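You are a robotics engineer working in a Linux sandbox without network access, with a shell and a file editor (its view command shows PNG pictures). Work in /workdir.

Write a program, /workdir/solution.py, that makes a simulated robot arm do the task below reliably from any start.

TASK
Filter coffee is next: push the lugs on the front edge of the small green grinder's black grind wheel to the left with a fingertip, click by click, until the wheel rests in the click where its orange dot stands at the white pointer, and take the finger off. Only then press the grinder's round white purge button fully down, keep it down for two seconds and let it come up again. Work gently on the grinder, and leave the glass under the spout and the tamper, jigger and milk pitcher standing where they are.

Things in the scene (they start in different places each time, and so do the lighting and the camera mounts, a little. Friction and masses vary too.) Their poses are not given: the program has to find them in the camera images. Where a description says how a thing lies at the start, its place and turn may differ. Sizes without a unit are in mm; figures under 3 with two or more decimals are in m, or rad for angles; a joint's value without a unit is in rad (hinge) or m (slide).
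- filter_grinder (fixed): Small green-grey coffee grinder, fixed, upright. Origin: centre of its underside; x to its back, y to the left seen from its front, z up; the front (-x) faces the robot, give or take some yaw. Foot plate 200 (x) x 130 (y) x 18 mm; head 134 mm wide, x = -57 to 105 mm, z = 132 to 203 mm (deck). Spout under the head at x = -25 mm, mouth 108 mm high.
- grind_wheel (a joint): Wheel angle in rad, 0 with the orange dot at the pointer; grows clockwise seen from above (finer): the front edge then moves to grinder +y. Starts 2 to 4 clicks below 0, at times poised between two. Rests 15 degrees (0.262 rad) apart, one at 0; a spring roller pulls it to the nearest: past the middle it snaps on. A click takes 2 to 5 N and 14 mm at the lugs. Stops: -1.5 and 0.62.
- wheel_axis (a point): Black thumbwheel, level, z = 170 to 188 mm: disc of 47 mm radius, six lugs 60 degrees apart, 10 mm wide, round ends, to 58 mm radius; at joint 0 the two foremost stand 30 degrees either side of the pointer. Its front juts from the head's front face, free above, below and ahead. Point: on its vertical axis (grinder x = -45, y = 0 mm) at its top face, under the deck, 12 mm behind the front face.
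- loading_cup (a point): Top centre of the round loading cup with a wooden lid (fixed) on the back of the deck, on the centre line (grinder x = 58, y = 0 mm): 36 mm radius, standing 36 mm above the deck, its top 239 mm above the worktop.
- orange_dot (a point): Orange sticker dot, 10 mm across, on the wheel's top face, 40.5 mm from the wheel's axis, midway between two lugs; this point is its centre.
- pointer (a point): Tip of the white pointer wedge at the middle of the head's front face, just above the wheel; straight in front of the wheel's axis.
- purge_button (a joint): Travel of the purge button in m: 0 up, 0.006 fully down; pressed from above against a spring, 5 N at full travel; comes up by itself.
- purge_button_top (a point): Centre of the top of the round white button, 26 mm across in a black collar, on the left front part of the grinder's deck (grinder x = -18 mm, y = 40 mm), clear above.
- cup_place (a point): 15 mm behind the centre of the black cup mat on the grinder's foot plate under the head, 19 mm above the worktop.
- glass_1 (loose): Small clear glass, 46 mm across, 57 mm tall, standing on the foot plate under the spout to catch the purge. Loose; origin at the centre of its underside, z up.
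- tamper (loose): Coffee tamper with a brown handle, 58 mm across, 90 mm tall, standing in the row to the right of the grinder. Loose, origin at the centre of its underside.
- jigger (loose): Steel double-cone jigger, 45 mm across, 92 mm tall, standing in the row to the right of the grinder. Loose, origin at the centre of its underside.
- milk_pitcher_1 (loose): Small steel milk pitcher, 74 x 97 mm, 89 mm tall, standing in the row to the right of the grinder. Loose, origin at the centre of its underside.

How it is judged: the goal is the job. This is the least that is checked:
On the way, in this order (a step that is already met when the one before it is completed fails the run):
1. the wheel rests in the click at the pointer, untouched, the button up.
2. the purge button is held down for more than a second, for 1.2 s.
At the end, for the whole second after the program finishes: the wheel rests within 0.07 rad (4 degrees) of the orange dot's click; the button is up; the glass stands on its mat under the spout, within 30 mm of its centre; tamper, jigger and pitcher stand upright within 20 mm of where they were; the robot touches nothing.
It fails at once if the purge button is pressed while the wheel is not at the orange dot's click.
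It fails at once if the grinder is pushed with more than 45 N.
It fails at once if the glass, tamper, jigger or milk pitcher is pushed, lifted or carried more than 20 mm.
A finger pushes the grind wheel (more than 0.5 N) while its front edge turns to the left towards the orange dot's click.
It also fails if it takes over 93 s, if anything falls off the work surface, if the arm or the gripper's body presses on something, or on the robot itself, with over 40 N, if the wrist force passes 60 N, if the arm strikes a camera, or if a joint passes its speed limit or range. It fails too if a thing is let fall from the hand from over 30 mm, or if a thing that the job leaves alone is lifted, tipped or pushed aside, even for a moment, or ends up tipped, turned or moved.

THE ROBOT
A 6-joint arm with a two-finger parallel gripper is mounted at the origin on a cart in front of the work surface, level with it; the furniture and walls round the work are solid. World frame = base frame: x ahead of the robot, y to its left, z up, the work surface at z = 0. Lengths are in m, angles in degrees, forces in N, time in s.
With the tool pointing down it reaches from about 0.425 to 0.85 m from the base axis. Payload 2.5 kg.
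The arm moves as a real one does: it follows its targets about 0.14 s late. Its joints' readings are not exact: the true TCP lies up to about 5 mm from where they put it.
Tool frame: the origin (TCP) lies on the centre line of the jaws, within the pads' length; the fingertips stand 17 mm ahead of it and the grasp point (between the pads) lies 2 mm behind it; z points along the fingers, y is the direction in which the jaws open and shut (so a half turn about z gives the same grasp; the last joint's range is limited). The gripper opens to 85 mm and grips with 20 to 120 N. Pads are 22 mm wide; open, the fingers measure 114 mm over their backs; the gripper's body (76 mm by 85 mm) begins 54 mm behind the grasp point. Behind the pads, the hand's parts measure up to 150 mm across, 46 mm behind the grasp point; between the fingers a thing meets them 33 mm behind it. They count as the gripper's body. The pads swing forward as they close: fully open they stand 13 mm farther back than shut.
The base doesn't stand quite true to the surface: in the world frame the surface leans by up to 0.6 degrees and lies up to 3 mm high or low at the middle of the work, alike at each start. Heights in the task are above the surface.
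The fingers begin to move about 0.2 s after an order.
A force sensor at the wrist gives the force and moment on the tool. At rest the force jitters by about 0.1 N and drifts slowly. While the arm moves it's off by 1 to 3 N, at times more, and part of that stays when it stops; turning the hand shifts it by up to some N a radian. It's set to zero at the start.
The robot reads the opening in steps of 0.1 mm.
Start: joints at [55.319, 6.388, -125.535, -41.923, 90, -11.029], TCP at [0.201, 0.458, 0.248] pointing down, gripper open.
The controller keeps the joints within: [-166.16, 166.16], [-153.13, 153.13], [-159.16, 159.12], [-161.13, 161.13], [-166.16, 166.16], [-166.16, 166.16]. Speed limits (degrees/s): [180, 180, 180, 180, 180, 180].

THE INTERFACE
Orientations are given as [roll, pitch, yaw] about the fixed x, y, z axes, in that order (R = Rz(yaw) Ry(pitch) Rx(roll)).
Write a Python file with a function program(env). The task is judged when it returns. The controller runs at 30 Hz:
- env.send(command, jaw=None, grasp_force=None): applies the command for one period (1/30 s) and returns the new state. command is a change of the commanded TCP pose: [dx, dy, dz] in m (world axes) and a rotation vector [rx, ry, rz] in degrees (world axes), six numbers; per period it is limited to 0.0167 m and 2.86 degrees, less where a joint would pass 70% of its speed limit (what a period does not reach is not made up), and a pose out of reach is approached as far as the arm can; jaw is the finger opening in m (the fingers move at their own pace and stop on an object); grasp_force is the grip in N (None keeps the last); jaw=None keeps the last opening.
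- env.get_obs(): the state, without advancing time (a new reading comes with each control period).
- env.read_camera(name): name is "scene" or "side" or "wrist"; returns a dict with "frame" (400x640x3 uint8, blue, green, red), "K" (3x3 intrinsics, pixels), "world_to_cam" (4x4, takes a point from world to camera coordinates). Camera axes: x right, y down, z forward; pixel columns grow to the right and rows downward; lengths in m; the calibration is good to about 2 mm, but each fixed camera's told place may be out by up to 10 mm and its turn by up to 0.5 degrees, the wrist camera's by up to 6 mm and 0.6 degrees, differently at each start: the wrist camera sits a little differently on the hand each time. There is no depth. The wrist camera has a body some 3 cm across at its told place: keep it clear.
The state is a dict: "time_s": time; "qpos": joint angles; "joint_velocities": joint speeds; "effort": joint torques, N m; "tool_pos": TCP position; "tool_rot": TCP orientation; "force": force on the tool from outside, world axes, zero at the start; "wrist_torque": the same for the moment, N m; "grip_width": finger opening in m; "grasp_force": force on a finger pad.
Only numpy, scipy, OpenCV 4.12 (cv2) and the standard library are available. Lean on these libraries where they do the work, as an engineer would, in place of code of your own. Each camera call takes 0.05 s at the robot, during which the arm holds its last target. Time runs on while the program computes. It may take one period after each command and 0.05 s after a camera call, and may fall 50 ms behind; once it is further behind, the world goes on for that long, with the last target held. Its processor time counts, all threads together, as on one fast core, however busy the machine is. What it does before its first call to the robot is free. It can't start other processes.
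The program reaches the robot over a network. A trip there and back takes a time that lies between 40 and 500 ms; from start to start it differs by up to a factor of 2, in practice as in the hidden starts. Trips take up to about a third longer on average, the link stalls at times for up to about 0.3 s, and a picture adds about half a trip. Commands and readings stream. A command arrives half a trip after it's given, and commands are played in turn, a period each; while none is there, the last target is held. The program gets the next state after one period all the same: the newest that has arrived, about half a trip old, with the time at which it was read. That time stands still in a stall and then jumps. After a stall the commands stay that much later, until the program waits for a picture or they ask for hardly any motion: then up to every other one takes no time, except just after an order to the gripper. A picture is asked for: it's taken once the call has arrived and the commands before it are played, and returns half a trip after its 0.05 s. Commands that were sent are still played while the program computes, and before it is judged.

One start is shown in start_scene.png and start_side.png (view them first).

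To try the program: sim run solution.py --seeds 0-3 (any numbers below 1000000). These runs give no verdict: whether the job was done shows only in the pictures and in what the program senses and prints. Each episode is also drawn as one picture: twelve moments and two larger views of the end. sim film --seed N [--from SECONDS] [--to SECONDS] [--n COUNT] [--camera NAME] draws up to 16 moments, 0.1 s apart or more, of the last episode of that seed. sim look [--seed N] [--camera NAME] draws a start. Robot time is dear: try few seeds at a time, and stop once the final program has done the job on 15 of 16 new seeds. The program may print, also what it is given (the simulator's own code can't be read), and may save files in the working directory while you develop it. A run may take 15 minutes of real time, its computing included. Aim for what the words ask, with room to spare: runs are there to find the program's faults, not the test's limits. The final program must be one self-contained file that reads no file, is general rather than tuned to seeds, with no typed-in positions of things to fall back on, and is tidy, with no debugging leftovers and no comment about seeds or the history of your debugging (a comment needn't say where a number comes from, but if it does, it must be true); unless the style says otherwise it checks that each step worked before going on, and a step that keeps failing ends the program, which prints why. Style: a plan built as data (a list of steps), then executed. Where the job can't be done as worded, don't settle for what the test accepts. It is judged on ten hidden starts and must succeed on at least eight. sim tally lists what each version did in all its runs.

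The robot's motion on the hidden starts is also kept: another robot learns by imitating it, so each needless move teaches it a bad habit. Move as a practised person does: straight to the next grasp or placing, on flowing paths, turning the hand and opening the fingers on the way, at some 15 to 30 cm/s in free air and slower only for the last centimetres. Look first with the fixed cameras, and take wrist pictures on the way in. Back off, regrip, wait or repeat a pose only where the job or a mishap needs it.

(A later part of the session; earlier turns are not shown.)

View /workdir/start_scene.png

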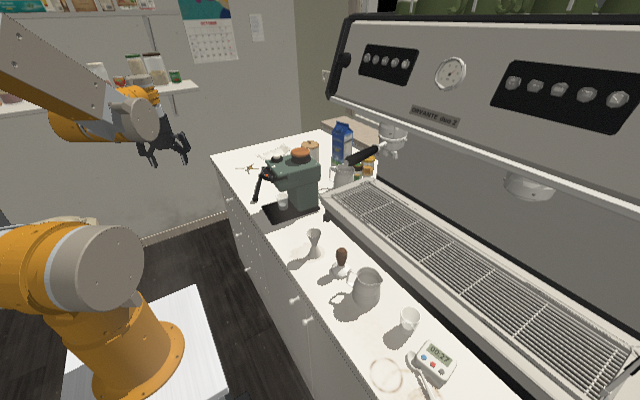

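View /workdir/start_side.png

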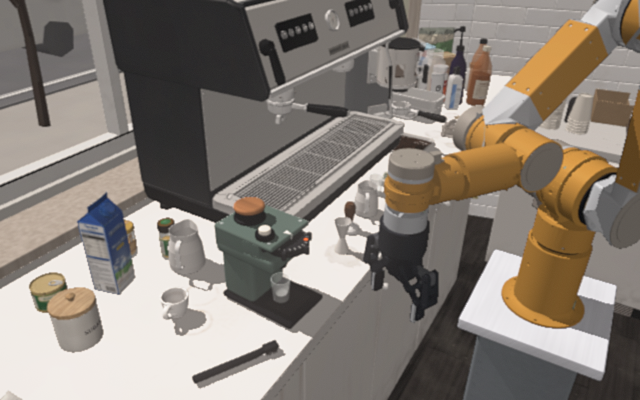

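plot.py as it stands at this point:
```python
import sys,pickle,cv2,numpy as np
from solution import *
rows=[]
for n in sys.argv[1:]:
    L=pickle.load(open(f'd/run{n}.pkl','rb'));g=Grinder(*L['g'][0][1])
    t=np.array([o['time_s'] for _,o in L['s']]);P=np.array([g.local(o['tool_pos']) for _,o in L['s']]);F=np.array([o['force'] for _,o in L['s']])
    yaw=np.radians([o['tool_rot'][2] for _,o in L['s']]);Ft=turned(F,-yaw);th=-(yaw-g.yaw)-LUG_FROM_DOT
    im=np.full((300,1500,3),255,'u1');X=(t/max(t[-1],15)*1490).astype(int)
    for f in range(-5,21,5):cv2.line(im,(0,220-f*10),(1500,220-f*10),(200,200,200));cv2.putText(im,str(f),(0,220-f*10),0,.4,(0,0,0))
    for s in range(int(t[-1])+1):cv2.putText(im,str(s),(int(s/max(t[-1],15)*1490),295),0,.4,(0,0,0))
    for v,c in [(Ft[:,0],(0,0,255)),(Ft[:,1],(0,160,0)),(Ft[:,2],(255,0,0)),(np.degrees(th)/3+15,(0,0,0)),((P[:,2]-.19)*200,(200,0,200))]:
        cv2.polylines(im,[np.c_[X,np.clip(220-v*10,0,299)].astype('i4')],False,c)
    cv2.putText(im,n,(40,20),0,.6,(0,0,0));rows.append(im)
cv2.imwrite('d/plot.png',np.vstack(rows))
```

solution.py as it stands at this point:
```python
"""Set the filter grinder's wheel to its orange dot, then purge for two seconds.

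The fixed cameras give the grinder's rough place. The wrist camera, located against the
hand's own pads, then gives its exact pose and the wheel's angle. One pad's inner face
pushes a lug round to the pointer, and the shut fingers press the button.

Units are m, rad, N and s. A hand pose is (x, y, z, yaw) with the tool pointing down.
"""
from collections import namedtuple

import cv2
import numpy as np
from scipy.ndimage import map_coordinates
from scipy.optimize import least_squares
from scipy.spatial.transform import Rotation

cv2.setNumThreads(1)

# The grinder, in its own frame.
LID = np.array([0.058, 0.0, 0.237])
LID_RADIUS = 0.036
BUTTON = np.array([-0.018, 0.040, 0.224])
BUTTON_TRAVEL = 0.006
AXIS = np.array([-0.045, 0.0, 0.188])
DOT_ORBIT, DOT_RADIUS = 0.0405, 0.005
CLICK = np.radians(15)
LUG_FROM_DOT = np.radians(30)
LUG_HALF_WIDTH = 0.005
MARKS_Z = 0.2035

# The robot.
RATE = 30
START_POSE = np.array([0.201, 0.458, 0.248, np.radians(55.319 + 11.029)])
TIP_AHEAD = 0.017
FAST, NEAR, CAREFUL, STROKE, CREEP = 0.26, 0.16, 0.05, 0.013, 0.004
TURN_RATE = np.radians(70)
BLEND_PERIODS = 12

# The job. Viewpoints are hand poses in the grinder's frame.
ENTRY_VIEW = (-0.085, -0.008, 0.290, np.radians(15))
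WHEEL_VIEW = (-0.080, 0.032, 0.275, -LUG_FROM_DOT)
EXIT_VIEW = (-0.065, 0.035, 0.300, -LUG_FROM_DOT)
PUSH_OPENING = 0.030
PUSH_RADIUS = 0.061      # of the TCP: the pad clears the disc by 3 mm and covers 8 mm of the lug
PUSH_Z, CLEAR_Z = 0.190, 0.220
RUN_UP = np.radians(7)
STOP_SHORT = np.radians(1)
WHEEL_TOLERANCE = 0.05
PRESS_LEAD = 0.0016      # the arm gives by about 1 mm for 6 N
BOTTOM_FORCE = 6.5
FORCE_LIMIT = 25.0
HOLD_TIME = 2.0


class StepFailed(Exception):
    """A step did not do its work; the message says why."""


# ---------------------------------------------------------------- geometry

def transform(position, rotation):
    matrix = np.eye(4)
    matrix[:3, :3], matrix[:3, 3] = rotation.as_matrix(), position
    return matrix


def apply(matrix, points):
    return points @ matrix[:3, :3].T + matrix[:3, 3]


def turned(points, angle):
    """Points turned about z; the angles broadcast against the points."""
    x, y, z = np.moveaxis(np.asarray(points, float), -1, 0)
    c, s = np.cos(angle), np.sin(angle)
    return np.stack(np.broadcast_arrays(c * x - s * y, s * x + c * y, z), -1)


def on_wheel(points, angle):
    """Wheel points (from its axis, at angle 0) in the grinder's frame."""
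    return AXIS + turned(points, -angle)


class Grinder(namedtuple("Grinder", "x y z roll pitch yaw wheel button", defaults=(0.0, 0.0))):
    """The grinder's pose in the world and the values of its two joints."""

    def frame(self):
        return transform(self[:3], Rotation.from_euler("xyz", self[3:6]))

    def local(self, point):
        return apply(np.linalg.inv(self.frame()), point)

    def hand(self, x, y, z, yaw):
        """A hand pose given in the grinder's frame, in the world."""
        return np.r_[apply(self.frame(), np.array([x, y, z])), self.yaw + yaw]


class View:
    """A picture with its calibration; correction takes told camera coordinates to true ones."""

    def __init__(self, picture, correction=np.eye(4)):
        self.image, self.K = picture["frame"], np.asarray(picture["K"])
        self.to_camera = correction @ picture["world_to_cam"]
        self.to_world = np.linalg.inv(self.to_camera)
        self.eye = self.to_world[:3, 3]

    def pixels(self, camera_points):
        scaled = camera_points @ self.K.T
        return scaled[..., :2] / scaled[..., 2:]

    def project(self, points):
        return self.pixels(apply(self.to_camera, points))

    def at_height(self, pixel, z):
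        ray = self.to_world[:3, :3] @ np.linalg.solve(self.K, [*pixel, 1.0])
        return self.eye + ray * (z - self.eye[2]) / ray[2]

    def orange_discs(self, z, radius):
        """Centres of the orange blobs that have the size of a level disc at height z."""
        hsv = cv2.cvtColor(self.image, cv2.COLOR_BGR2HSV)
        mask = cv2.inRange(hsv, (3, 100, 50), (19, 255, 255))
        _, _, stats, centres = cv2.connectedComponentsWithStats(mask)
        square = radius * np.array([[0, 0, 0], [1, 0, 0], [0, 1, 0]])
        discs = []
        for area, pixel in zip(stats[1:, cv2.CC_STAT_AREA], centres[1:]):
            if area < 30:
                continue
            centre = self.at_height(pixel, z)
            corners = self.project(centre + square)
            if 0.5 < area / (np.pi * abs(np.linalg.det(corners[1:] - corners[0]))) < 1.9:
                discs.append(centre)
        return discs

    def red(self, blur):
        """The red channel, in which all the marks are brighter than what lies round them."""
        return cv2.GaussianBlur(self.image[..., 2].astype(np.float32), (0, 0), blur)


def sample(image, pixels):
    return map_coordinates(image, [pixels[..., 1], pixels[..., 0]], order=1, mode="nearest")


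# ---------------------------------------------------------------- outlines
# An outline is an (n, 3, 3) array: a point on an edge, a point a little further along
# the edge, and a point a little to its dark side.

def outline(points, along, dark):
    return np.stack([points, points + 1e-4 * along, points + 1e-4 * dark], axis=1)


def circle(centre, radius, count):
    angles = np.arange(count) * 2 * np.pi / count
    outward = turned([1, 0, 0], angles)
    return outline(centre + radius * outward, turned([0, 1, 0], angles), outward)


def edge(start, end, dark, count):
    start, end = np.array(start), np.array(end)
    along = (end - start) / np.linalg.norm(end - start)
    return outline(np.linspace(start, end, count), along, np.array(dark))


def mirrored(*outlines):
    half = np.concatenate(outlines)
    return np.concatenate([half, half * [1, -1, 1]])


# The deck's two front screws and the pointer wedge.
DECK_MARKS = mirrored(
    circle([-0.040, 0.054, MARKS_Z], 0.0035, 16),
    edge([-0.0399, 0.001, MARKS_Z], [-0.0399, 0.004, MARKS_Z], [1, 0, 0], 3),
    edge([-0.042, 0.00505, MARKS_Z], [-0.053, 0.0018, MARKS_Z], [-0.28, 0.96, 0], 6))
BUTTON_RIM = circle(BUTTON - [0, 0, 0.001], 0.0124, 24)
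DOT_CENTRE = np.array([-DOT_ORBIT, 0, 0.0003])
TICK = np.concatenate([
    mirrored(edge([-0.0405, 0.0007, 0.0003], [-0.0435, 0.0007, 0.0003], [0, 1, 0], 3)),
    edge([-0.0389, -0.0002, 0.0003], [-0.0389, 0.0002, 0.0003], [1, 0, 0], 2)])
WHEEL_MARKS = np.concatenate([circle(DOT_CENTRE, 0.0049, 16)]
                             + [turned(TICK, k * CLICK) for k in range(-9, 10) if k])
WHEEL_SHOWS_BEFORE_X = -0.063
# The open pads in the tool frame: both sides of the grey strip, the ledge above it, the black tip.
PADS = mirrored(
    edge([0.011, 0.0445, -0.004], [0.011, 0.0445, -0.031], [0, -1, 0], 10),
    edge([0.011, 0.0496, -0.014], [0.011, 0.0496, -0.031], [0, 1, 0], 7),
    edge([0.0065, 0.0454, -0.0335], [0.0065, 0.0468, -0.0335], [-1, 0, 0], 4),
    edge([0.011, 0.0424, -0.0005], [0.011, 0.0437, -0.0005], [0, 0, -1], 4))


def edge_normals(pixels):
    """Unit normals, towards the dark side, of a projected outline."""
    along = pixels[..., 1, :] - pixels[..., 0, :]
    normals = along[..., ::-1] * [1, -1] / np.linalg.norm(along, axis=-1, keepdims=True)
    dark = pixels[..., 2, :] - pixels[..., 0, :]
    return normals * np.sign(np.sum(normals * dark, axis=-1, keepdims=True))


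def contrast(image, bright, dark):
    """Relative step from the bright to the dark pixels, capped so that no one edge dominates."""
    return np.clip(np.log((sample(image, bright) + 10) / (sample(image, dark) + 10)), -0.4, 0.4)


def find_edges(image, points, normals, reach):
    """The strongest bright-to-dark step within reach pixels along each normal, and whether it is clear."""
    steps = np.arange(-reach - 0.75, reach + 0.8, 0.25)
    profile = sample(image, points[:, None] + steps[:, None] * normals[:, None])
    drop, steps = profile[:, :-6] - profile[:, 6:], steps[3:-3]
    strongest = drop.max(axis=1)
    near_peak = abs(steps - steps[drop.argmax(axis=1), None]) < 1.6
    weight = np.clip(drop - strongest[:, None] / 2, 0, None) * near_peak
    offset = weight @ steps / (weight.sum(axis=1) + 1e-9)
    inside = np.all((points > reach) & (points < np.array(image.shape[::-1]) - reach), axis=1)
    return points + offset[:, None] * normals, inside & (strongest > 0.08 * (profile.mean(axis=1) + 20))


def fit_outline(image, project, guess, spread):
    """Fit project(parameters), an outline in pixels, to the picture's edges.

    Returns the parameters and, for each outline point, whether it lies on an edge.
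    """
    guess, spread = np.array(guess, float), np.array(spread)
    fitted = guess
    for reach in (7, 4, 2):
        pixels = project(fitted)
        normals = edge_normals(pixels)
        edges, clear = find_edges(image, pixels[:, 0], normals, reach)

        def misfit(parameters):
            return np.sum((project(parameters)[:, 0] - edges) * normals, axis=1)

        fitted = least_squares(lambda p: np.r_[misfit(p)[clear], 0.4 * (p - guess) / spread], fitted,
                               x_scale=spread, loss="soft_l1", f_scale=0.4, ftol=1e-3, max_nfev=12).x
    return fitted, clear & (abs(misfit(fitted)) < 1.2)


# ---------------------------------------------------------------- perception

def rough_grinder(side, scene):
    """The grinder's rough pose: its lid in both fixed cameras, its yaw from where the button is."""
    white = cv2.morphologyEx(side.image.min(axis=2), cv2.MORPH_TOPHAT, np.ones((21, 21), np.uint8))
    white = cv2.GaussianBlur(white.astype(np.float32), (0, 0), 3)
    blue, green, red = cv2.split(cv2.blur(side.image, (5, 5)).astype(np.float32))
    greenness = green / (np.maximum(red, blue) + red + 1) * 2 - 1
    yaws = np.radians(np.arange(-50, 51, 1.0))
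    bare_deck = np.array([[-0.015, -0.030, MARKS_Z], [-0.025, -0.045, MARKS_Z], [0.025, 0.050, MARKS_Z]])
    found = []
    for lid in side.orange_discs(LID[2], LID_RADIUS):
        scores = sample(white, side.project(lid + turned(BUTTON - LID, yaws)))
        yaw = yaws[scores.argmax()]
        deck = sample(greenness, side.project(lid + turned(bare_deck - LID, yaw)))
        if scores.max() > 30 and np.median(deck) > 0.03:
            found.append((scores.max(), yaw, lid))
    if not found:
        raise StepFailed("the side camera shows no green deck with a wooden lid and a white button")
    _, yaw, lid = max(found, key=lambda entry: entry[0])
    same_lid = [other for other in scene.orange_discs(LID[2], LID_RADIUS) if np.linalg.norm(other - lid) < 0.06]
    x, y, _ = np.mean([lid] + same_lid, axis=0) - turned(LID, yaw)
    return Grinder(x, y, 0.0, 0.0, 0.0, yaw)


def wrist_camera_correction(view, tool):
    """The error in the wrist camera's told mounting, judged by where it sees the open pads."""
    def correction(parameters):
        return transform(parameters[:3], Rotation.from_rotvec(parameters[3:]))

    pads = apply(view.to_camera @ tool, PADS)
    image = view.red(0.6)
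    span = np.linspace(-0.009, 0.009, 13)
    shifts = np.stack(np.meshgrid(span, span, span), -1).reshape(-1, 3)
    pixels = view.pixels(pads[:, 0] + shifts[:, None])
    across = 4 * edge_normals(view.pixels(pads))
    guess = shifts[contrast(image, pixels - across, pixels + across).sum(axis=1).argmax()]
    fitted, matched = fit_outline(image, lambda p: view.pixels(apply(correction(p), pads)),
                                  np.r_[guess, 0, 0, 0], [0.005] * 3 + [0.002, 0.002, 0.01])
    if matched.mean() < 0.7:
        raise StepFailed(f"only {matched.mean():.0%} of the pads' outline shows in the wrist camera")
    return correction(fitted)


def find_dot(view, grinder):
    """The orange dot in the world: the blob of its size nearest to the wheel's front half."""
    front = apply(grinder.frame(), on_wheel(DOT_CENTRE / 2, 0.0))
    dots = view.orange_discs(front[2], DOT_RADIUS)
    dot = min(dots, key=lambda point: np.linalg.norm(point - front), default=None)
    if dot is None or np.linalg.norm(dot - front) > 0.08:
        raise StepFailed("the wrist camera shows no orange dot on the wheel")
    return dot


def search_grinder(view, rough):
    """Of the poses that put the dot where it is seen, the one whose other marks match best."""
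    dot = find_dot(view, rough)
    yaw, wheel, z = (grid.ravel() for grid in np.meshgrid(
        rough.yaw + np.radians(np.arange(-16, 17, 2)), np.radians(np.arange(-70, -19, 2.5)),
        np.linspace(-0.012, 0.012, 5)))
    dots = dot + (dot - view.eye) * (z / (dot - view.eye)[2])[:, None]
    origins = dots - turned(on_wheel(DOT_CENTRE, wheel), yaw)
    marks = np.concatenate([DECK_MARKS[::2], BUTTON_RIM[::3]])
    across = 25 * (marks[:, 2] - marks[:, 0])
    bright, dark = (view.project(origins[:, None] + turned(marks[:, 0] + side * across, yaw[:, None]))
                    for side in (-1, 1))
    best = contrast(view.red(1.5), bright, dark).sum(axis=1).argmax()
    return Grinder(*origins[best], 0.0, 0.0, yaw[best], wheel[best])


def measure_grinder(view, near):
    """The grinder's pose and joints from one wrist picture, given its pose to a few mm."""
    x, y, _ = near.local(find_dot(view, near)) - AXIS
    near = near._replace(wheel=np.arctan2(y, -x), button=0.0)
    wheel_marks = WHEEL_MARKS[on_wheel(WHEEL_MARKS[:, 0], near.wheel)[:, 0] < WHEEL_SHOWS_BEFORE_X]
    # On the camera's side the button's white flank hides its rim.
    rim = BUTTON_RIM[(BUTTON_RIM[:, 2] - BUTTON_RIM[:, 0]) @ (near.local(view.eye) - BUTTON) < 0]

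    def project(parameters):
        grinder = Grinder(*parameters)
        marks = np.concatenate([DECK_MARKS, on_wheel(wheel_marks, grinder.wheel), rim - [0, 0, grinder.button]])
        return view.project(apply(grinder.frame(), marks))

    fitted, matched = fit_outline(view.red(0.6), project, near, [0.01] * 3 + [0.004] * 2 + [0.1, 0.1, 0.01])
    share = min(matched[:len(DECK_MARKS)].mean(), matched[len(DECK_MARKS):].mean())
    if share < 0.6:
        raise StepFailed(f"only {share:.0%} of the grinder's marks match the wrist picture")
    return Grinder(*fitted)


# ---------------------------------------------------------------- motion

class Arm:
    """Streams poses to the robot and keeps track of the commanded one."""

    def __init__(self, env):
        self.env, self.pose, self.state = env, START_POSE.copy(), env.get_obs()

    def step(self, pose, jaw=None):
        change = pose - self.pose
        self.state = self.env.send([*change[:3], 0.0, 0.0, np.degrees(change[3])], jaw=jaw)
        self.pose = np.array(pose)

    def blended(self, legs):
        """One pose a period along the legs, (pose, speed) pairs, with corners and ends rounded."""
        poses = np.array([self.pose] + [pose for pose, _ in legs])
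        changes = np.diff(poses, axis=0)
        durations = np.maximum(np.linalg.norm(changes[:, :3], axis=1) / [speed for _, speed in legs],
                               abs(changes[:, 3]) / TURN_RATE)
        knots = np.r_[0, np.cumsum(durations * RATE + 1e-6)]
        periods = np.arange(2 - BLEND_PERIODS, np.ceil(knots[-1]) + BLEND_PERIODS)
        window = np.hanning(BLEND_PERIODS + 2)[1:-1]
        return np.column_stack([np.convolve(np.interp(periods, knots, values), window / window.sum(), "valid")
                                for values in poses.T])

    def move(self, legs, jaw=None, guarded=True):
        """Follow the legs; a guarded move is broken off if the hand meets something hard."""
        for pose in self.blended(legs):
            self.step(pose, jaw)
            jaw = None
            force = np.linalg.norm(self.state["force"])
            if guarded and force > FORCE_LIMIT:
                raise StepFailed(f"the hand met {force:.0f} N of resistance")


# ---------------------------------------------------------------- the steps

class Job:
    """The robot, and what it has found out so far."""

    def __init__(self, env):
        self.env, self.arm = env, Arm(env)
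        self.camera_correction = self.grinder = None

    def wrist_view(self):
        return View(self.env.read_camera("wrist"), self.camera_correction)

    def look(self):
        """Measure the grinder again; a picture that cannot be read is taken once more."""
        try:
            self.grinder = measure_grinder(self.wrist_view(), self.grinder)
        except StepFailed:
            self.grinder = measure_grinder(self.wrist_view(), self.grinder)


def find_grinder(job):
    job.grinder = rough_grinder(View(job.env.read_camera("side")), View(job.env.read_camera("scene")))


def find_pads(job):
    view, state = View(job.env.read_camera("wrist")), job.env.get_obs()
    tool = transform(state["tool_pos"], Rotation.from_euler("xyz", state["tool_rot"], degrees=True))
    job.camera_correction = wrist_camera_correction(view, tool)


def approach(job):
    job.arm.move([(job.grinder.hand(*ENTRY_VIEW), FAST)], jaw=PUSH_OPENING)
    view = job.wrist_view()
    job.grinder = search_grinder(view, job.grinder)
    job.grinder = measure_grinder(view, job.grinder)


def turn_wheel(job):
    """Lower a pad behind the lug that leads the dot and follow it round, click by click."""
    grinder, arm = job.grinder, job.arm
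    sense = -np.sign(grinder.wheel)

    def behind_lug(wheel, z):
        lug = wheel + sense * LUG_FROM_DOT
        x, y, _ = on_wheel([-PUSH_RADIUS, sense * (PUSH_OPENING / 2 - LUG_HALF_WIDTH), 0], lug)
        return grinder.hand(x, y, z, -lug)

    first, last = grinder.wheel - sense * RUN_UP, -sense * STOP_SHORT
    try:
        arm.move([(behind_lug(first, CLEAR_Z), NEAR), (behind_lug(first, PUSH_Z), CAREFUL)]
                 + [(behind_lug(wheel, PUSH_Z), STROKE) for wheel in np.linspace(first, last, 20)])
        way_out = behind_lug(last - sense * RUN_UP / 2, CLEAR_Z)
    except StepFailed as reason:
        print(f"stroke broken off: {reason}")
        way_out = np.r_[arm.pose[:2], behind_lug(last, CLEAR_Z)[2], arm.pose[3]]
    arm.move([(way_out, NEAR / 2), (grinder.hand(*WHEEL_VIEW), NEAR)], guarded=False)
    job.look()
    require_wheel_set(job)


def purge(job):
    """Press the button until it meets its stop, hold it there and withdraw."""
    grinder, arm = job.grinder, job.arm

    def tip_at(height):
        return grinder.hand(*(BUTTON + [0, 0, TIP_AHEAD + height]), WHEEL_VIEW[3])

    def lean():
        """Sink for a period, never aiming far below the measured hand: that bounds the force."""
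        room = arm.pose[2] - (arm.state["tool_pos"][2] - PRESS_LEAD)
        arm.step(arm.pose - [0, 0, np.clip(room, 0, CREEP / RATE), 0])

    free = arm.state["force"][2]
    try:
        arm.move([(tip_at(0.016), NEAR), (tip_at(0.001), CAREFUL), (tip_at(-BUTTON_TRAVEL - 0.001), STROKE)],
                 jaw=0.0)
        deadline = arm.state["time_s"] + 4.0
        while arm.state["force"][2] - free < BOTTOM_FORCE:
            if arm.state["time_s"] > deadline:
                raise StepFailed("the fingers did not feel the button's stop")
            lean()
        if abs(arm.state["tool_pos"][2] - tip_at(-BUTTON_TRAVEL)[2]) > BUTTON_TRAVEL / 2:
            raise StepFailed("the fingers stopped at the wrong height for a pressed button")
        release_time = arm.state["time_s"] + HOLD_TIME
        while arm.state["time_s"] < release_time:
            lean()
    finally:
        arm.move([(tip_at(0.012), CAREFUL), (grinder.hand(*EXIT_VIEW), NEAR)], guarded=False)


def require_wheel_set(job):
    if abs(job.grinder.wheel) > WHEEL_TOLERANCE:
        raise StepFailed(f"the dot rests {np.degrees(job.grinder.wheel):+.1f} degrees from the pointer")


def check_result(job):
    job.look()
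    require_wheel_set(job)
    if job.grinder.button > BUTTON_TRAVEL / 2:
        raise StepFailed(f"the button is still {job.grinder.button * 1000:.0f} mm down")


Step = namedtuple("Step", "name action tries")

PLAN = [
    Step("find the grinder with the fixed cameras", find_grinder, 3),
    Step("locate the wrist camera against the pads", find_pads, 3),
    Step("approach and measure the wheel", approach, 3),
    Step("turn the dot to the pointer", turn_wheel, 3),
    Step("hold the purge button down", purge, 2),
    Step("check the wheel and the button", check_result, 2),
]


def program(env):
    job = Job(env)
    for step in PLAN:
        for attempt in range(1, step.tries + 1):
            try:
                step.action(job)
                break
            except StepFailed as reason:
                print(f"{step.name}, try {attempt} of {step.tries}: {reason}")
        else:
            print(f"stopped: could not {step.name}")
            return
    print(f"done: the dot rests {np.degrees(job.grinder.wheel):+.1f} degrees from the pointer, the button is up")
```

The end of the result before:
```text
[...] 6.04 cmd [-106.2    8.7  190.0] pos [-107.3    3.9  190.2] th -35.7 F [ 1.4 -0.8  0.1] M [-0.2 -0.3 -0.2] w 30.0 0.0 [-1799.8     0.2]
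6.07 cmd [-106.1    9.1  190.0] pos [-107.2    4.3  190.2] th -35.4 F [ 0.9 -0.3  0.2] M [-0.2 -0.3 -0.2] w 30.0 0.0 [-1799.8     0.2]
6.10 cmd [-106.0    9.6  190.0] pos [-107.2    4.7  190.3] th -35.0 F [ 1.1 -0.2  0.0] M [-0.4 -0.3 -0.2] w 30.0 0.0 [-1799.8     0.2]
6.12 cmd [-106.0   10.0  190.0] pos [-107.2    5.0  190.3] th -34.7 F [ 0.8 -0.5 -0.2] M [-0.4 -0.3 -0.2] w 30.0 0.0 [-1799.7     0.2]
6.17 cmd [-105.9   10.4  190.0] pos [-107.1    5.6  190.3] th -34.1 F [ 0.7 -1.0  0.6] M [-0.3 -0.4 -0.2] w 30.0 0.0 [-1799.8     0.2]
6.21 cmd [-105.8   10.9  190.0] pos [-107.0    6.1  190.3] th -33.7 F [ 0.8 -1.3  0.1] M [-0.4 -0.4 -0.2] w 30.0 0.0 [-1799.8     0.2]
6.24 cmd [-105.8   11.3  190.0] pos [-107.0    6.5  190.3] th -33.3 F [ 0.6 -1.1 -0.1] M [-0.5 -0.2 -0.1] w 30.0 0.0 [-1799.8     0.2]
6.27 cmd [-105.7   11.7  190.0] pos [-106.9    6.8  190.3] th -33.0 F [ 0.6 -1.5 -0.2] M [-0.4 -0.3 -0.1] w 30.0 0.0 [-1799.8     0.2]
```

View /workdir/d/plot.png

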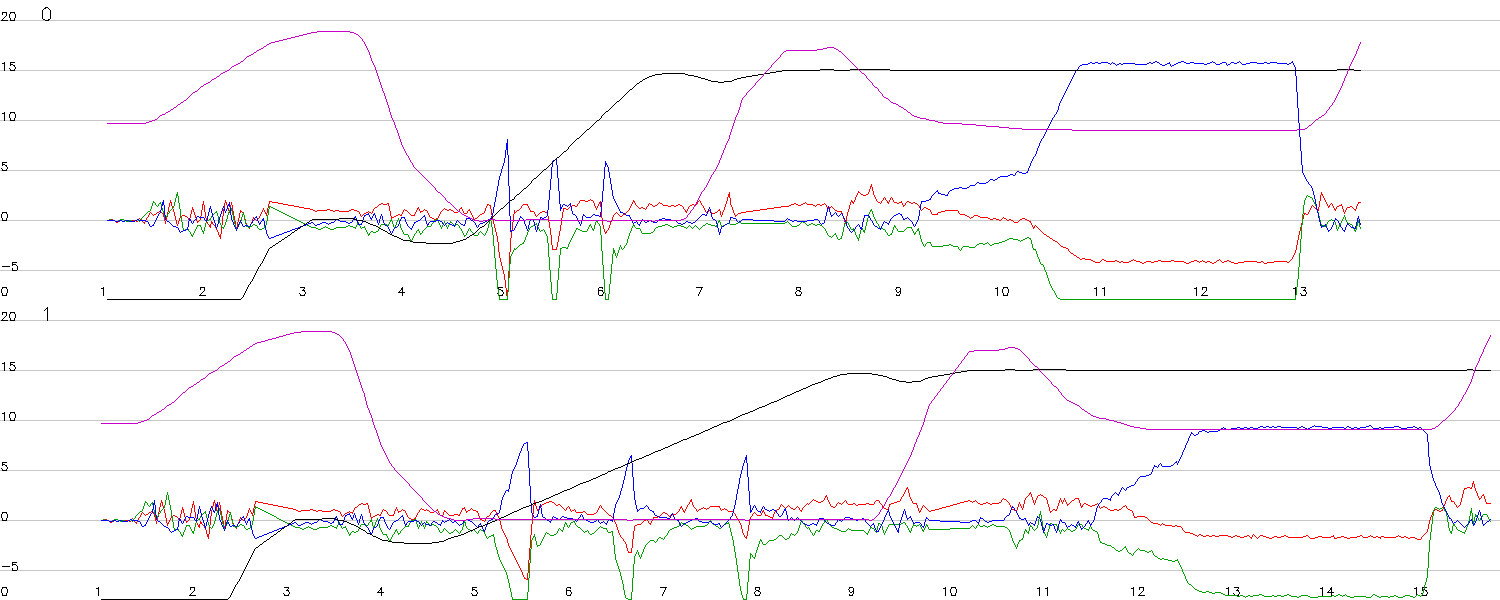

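```bash
cd /workdir; python3 - <<'E'
s=open('solution.py').read()
s=s.replace("FAST, NEAR, CAREFUL, STROKE, CREEP = 0.26, 0.16, 0.05, 0.013, 0.004","FAST, NEAR, CAREFUL, STROKE, PRESS, CREEP = 0.26, 0.16, 0.05, 0.026, 0.018, 0.004")
s=s.replace("0.001), STROKE)]","0.001), PRESS)]").replace("FORCE_LIMIT = 25.0","FORCE_LIMIT = 30.0")
s=s.replace("HOLD_TIME = 2.0","HOLD_TIME = 1.8          # the arm's lag and soft start add at least 0.2 s")
open('solution.py','w').write(s)
E
cat solution.py wrap.txt > dev.py; sim run dev.py --seeds 1-4; python3 plot.py 2 3 4 5
```

View /workdir/d/plot.png

```text
seed 1: ran (15.02 s, 0.18 s of it while the program computed)
  peaks (forces smoothed over 0.04 s; joint_speed as a share of its limit): {'wrist_N': 14.4, 'joint_speed': 0.19}
  printed:
      fit [ 0.531   0.28    0.0054  0.0023 -0.0011  0.3433 -0.7844 -0.0001] from [ 0.5307  0.2801  0.0058  0.3491 -0.7854]
      fit [ 0.5316  0.2808  0.0059  0.0033 -0.0049  0.344   0.0005  0.0001] from [ 0.531   0.28    0.0054  0.3433 -0.7844]
      fit [ 0.5315  0.2811  0.0059  0.0042 -0.0057  0.3444  0.001   0.0001] from [0.5316 0.2808 0.0059 0.344  0.0005]
    done: the dot rests +0.1 degrees from the pointer, the button is up
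    log 2
seed 2: ran (15.67 s, 0.17 s of it while the program computed)
  peaks (forces smoothed over 0.04 s; joint_speed as a share of its limit): {'wrist_N': 12.37, 'joint_speed': 0.29}
  printed:
      fit [ 0.5762  0.3183  0.0063  0.001  -0.0021 -0.1064 -1.0467 -0.0008] from [ 0.5746  0.3181  0.0058 -0.1222 -1.0908]
      fit [ 0.5761  0.3191  0.0067  0.0033 -0.0035 -0.1043  0.0005  0.0003] from [ 0.5762  0.3183  0.0063 -0.1064 -1.0467]
      fit [ 0.5761  0.3192  0.0068  0.0033 -0.0044 -0.1038  0.0005  0.0006] from [ 0.5761  0.3191  0.0067 -0.1043  0.0005]
    done: the dot rests +0.0 degrees from the pointer, the button is up
    log 5
seed 3: ran (15.06 s)
  peaks (forces smoothed over 0.04 s; joint_speed as a share of its limit): {'wrist_N': 13.95, 'joint_speed': 0.17}
  printed:
      fit [ 0.5395  0.3182  0.0061  0.0052 -0.0027  0.0147 -0.5237  0.0002] from [ 0.5393  0.3161  0.0059  0.     -0.5236]
      fit [ 0.5405  0.3187  0.0066  0.0072 -0.008   0.0153  0.0004  0.0002] from [ 0.5395  0.3182  0.0061  0.0147 -0.5237]
      fit [ 0.5407  0.3189  0.0064  0.0074 -0.0093  0.0158  0.0013  0.    ] from [0.5405 0.3187 0.0066 0.0153 0.0004]
    done: the dot rests +0.1 degrees from the pointer, the button is up
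    log 4
seed 4: ran (14.73 s, 0.05 s of it while the program computed)
  peaks (forces smoothed over 0.04 s; joint_speed as a share of its limit): {'wrist_N': 12.14, 'joint_speed': 0.18}
  printed:
      fit [ 0.5669  0.3508  0.0067  0.006  -0.003  -0.1593 -0.5235  0.0002] from [ 0.566   0.3499  0.0059 -0.1571 -0.5236]
      fit [ 0.5672  0.3507  0.0068  0.006  -0.0054 -0.1594  0.0002  0.0001] from [ 0.5669  0.3508  0.0067 -0.1593 -0.5235]
      fit [ 0.5677  0.3509  0.007   0.0069 -0.0071 -0.159  -0.0001  0.0003] from [ 0.5672  0.3507  0.0068 -0.1594  0.0002]
    done: the dot rests -0.0 degrees from the pointer, the button is up
    log 3
seed 1 drawn, picture: /workdir/pics/film_8_1.png
seed 2 drawn, picture: /workdir/pics/film_8_2.png
seed 3 drawn, picture: /workdir/pics/film_8_3.png
seed 4 drawn, picture: /workdir/pics/film_8_4.png
4 run
```

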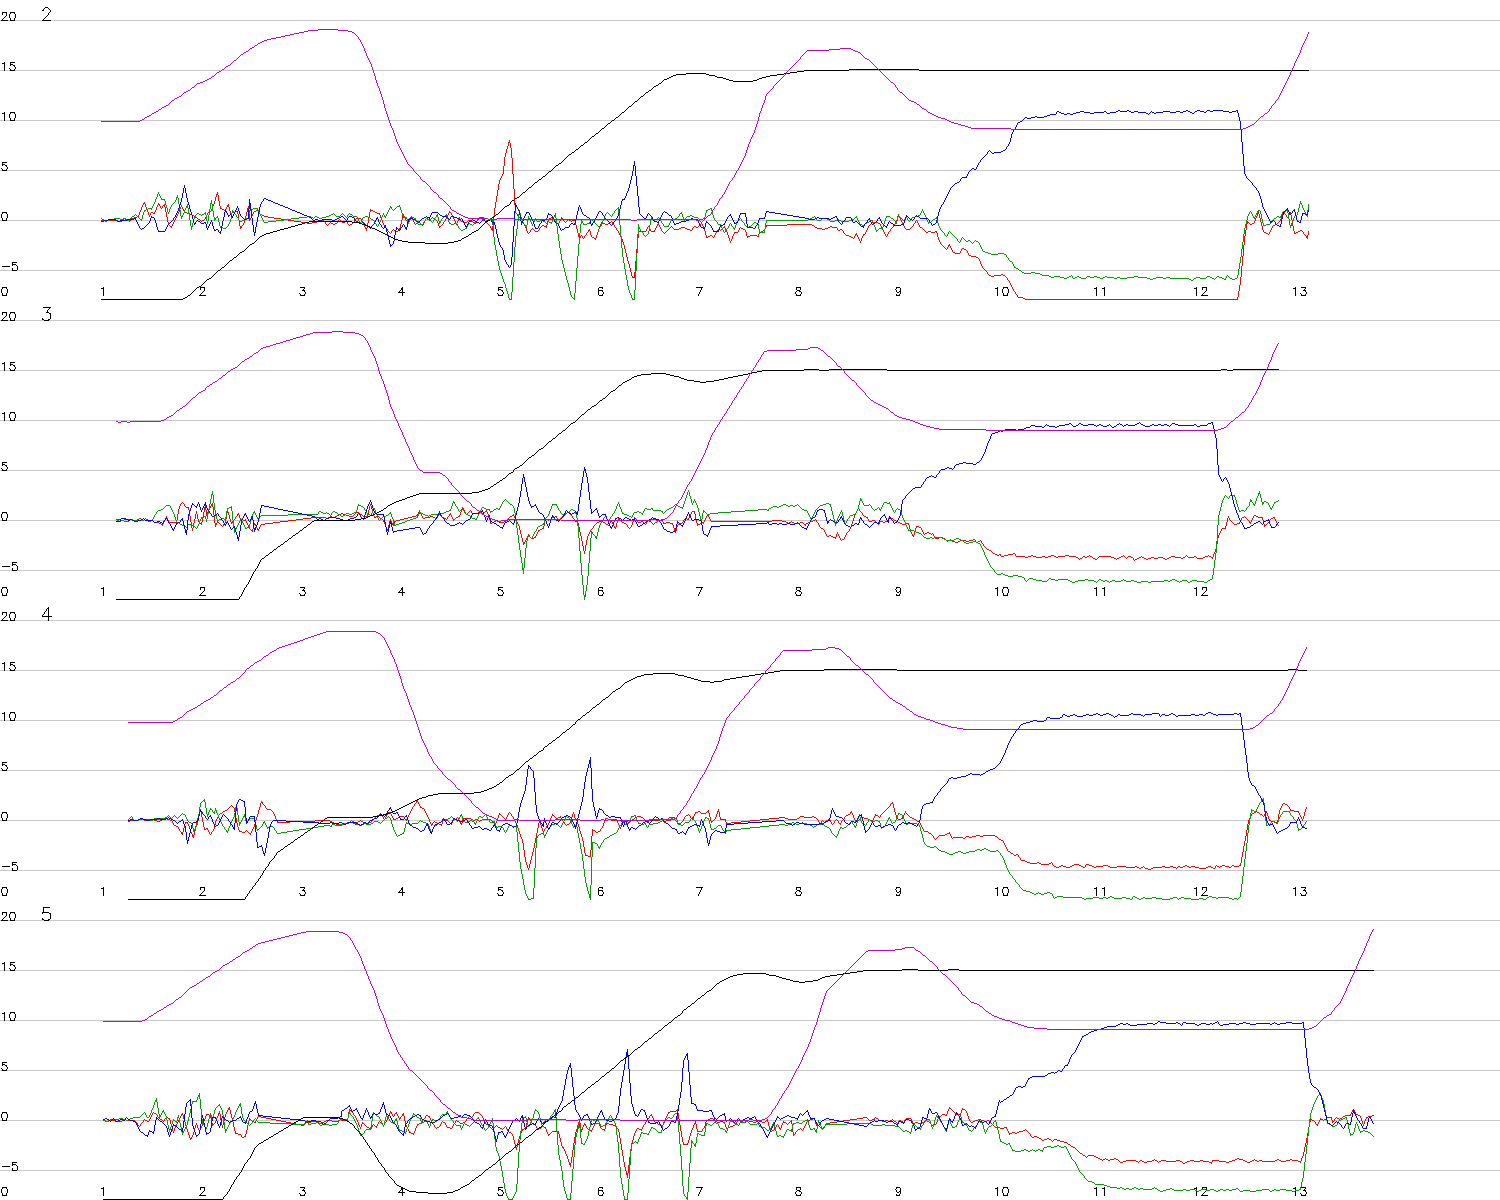

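```bash
cd /workdir; python3 - <<'E'
s=open('solution.py').read()
def rep(a,b):
    global s
    assert a in s,a
    s=s.replace(a,b)
rep('''ENTRY_VIEW = (-0.085, -0.008, 0.290, np.radians(15))
WHEEL_VIEW = (-0.080, 0.032, 0.275, -LUG_FROM_DOT)
EXIT_VIEW = (-0.065, 0.035, 0.300, -LUG_FROM_DOT)
''','''ENTRY_VIEW = (-0.082, -0.008, 0.295, np.radians(36))
CHECK_VIEW = (-0.090, 0.038, 0.272, -LUG_FROM_DOT)
WIDER_VIEW = np.array([0, 0, 0.03, 0])
''')
rep("RUN_UP = np.radians(7)","RUN_UP = np.radians(10)  # clears the lug even if a poised wheel drops back to its click")
rep('''    """A step did not do its work; the message says why."""
''','''    """A step did not do its work; the message says why."""


class LostSight(Exception):
    """The wheel's state is unknown, so it is not safe to touch the grinder again."""
''')
rep('''    """The grinder's pose and joints from one wrist picture, given its pose to a few mm."""''','''    """The grinder's pose and joints from one wrist picture, given its pose to a few mm.

    The button's travel is NaN if its rim is not seen.
    """''')
rep('''    share = min(matched[:len(DECK_MARKS)].mean(), matched[len(DECK_MARKS):].mean())
    if share < 0.6:
        raise StepFailed(f"only {share:.0%} of the grinder's marks match the wrist picture")
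    return Grinder(*fitted)
''','''    on_deck, on_disc, on_rim = map(np.mean, np.split(matched, np.cumsum([len(DECK_MARKS), len(wheel_marks)])))
    if min(on_deck, on_disc) < 0.55:
        raise StepFailed(f"only {on_deck:.0%} of the deck's marks and {on_disc:.0%} of the wheel's match the picture")
    return Grinder(*fitted[:-1], fitted[-1] if on_rim >= 0.5 else np.nan)
''')
a=s.index("    def wrist_view(self):");b=s.index("def find_grinder(job)")
s=s[:a]+'''    def look(self, search=False):
        """Measure the grinder with the wrist camera, rising for a wider view if a picture is no good."""
        for attempt in range(3):
            if attempt:
                self.arm.move([(self.arm.pose + WIDER_VIEW, NEAR)])
            view = View(self.env.read_camera("wrist"), self.camera_correction)
            try:
                self.grinder = measure_grinder(view, search_grinder(view, self.grinder) if search else self.grinder)
                return
            except StepFailed as reason:
                print(f"wrist picture not usable: {reason}")
        raise LostSight("three wrist pictures in a row did not show the grinder clearly")


'''+s[b:]
rep('''    view = job.wrist_view()
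    job.grinder = search_grinder(view, job.grinder)
    job.grinder = measure_grinder(view, job.grinder)
''','''    job.look(search=True)
''')
rep('''        way_out = np.r_[arm.pose[:2], behind_lug(last, CLEAR_Z)[2], arm.pose[3]]
    arm.move([(way_out, NEAR / 2), (grinder.hand(*WHEEL_VIEW), NEAR)], guarded=False)
    job.look()
    require_wheel_set(job)
''','''        way_out = np.r_[arm.state["tool_pos"][:2], behind_lug(last, CLEAR_Z)[2], np.radians(arm.state["tool_rot"][2])]
    arm.move([(way_out, NEAR / 2), (grinder.hand(*CHECK_VIEW), NEAR)], guarded=False)
    check_wheel(job)
''')
rep("last - sense * RUN_UP / 2","last - sense * BACK_OFF")
rep("STOP_SHORT = np.radians(1)","STOP_SHORT, BACK_OFF = np.radians(1), np.radians(2)")
rep("WHEEL_VIEW[3]","CHECK_VIEW[3]");rep("EXIT_VIEW","CHECK_VIEW")
a=s.index("def require_wheel_set");b=s.index("Step = namedtuple")
s=s[:a]+'''def check_wheel(job):
    job.look()
    if abs(job.grinder.wheel) > WHEEL_TOLERANCE:
        raise StepFailed(f"the dot rests {np.degrees(job.grinder.wheel):+.1f} degrees from the pointer")


def check_result(job):
    check_wheel(job)
    if not job.grinder.button < BUTTON_TRAVEL / 2:
        raise StepFailed("the button is not seen to be up")


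'''+s[b:]
rep("approach, 3)","approach, 1)")
a=s.index("def program(env)")
s=s[:a]+'''def execute(step, job):
    """Run a step until it works or its tries are used up; say whether it worked."""
    for attempt in range(1, step.tries + 1):
        try:
            step.action(job)
            return True
        except StepFailed as reason:
            print(f"{step.name}, try {attempt} of {step.tries}: {reason}")
        except LostSight as reason:
            print(f"{step.name}: {reason}")
            break
    return False


def program(env):
    job = Job(env)
    for step in PLAN:
        if not execute(step, job):
            print(f"stopped: could not {step.name}")
            return
    print(f"done: the dot rests {np.degrees(job.grinder.wheel):+.1f} degrees from the pointer, the button is up")
'''
open('solution.py','w').write(s)
E
cat > ana.py <<'E'
import sys,pickle,cv2,numpy as np,solution
from solution import *
np.set_printoptions(precision=1,suppress=True,linewidth=200,floatmode='fixed')
_f=solution.fit_outline;M=[]
def ff(*a):
    r=_f(*a);M.append(r[1]);return r
solution.fit_outline=ff;rows=[]
for n in sys.argv[1:]:
    L=pickle.load(open(f'd/run{n}.pkl','rb'));P=L['p'];g=Grinder(*L['g'][0][1]);M.clear()
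    r=rough_grinder(View(P[0][2]),View(P[1][2]));o=P[2][3]
    C=wrist_camera_correction(View(P[2][2]),transform(o["tool_pos"], Rotation.from_euler("xyz", o["tool_rot"], degrees=True)))
    for p in P[3:]:measure_grinder(View(p[2],C),g)
    S=L['s'];t=np.array([o['time_s'] for _,o in S]);Z=np.array([g.local(o['tool_pos']) for _,o in S]);F=np.array([o['force'] for _,o in S]);g2=Grinder(*L['g'][1][1]);z=np.array([g2.local(o['tool_pos'])[2] for _,o in S])
    b=(abs(Z[:,0]+.018)<.004)&(abs(Z[:,1]-.04)<.004);zb=z[b].min();dn=t[b&(z<zb+.0003)];w=Z[:,2]<.2
    print(n,'th0 %.1f yaw %.0f'%(np.degrees(g.wheel),np.degrees(g.yaw)),'rough err',g.local(np.array(r[:3]))[:2]*1e3,'%.1f'%np.degrees(r.yaw-g.yaw),'pads %.2f'%M[0].mean(),' '.join('%.2f/%.2f/%.2f'%(m[:50].mean(),m[50:-12].mean(),m[-11:].mean()) for m in M[1:]),'depth %.1f down %.2fs Fz %.1f Fw %.1f'%((.241-zb)*1e3,dn[-1]-dn[0],F[b,2].max(),np.linalg.norm(F[w],axis=1).max()))
    rows.append(np.hstack([cv2.resize(p[2]['frame'],(320,200),interpolation=cv2.INTER_AREA) for p in (P[3],P[-2],P[-1])]))
if len(rows)%2:rows.append(rows[0]*0)
cv2.imwrite('d/m.png',np.vstack([np.hstack(rows[i:i+2]) for i in range(0,len(rows),2)]))
E
cat solution.py wrap.txt > dev.py; sim run dev.py --seeds 8-11 | grep -v ' fit '; python3 ana.py 1 2 3 4 5 6 7 8 9
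```

View /workdir/d/m.png

```text
seed 8: ran (16.17 s, 0.12 s of it while the program computed)
  peaks (forces smoothed over 0.04 s; joint_speed as a share of its limit): {'wrist_N': 11.81, 'joint_speed': 0.17}
  printed:
    done: the dot rests -0.0 degrees from the pointer, the button is up
    log 9
seed 9: ran (16.36 s)
  peaks (forces smoothed over 0.04 s; joint_speed as a share of its limit): {'wrist_N': 12.35, 'joint_speed': 0.16}
  printed:
    done: the dot rests +0.0 degrees from the pointer, the button is up
    log 8
seed 10: ran (16.12 s)
  peaks (forces smoothed over 0.04 s; joint_speed as a share of its limit): {'wrist_N': 11.67, 'joint_speed': 0.17}
  printed:
    done: the dot rests +0.0 degrees from the pointer, the button is up
    log 6
seed 11: ran (14.57 s)
  peaks (forces smoothed over 0.04 s; joint_speed as a share of its limit): {'wrist_N': 12.91, 'joint_speed': 0.32}
  printed:
    done: the dot rests -0.0 degrees from the pointer, the button is up
    log 7
seed 8 drawn, picture: /workdir/pics/film_12_8.png
seed 9 drawn, picture: /workdir/pics/film_12_9.png
seed 10 drawn, picture: /workdir/pics/film_12_10.png
seed 11 drawn, picture: /workdir/pics/film_12_11.png
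4 run
1 th0 -45.0 yaw -17 rough err [-9.8 12.3] -0.3 pads 1.00 0.94/1.00/1.00 1.00/1.00/1.00 1.00/1.00/1.00 depth 6.1 down 2.99s Fz 9.5 Fw 16.2
2 th0 -44.9 yaw 20 rough err [-4.4 -4.5] 0.3 pads 1.00 1.00/1.00/1.00 1.00/1.00/1.00 1.00/1.00/1.00 depth 6.0 down 2.70s Fz 11.0 Fw 13.1
3 th0 -30.0 yaw -9 rough err [-8.7  4.8] 0.1 pads 1.00 1.00/1.00/1.00 1.00/1.00/1.00 0.98/1.00/1.00 depth 6.2 down 2.72s Fz 9.8 Fw 10.1
4 th0 -30.0 yaw 1 rough err [  0.2 -10.3] -0.8 pads 1.00 1.00/1.00/1.00 0.98/1.00/1.00 1.00/1.00/1.00 depth 6.4 down 2.79s Fz 10.7 Fw 12.2
5 th0 -60.0 yaw -6 rough err [-1.2 10.6] -0.9 pads 1.00 1.00/1.00/1.00 1.00/1.00/1.00 0.96/1.00/1.00 depth 6.2 down 2.64s Fz 9.8 Fw 13.7
6 th0 -45.0 yaw -12 rough err [-0.4 15.5] 1.0 pads 1.00 1.00/1.00/1.00 1.00/1.00/1.00 1.00/1.00/1.00 depth 6.1 down 2.57s Fz 9.2 Fw 11.9
7 th0 -30.0 yaw -8 rough err [ 2.5 -9.5] -0.1 pads 1.00 1.00/1.00/1.00 1.00/1.00/1.00 1.00/1.00/1.00 depth 6.0 down 2.49s Fz 10.5 Fw 16.8
8 th0 -60.0 yaw 12 rough err [-1.2 20.1] 1.5 pads 1.00 1.00/1.00/1.00 1.00/1.00/1.00 1.00/1.00/1.00 depth 6.1 down 2.83s Fz 9.2 Fw 14.7
9 th0 -60.1 yaw -2 rough err [  2.0 -12.3] -0.8 pads 1.00 1.00/1.00/1.00 1.00/1.00/1.00 1.00/1.00/1.00 depth 6.0 down 2.38s Fz 8.4 Fw 12.5
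```

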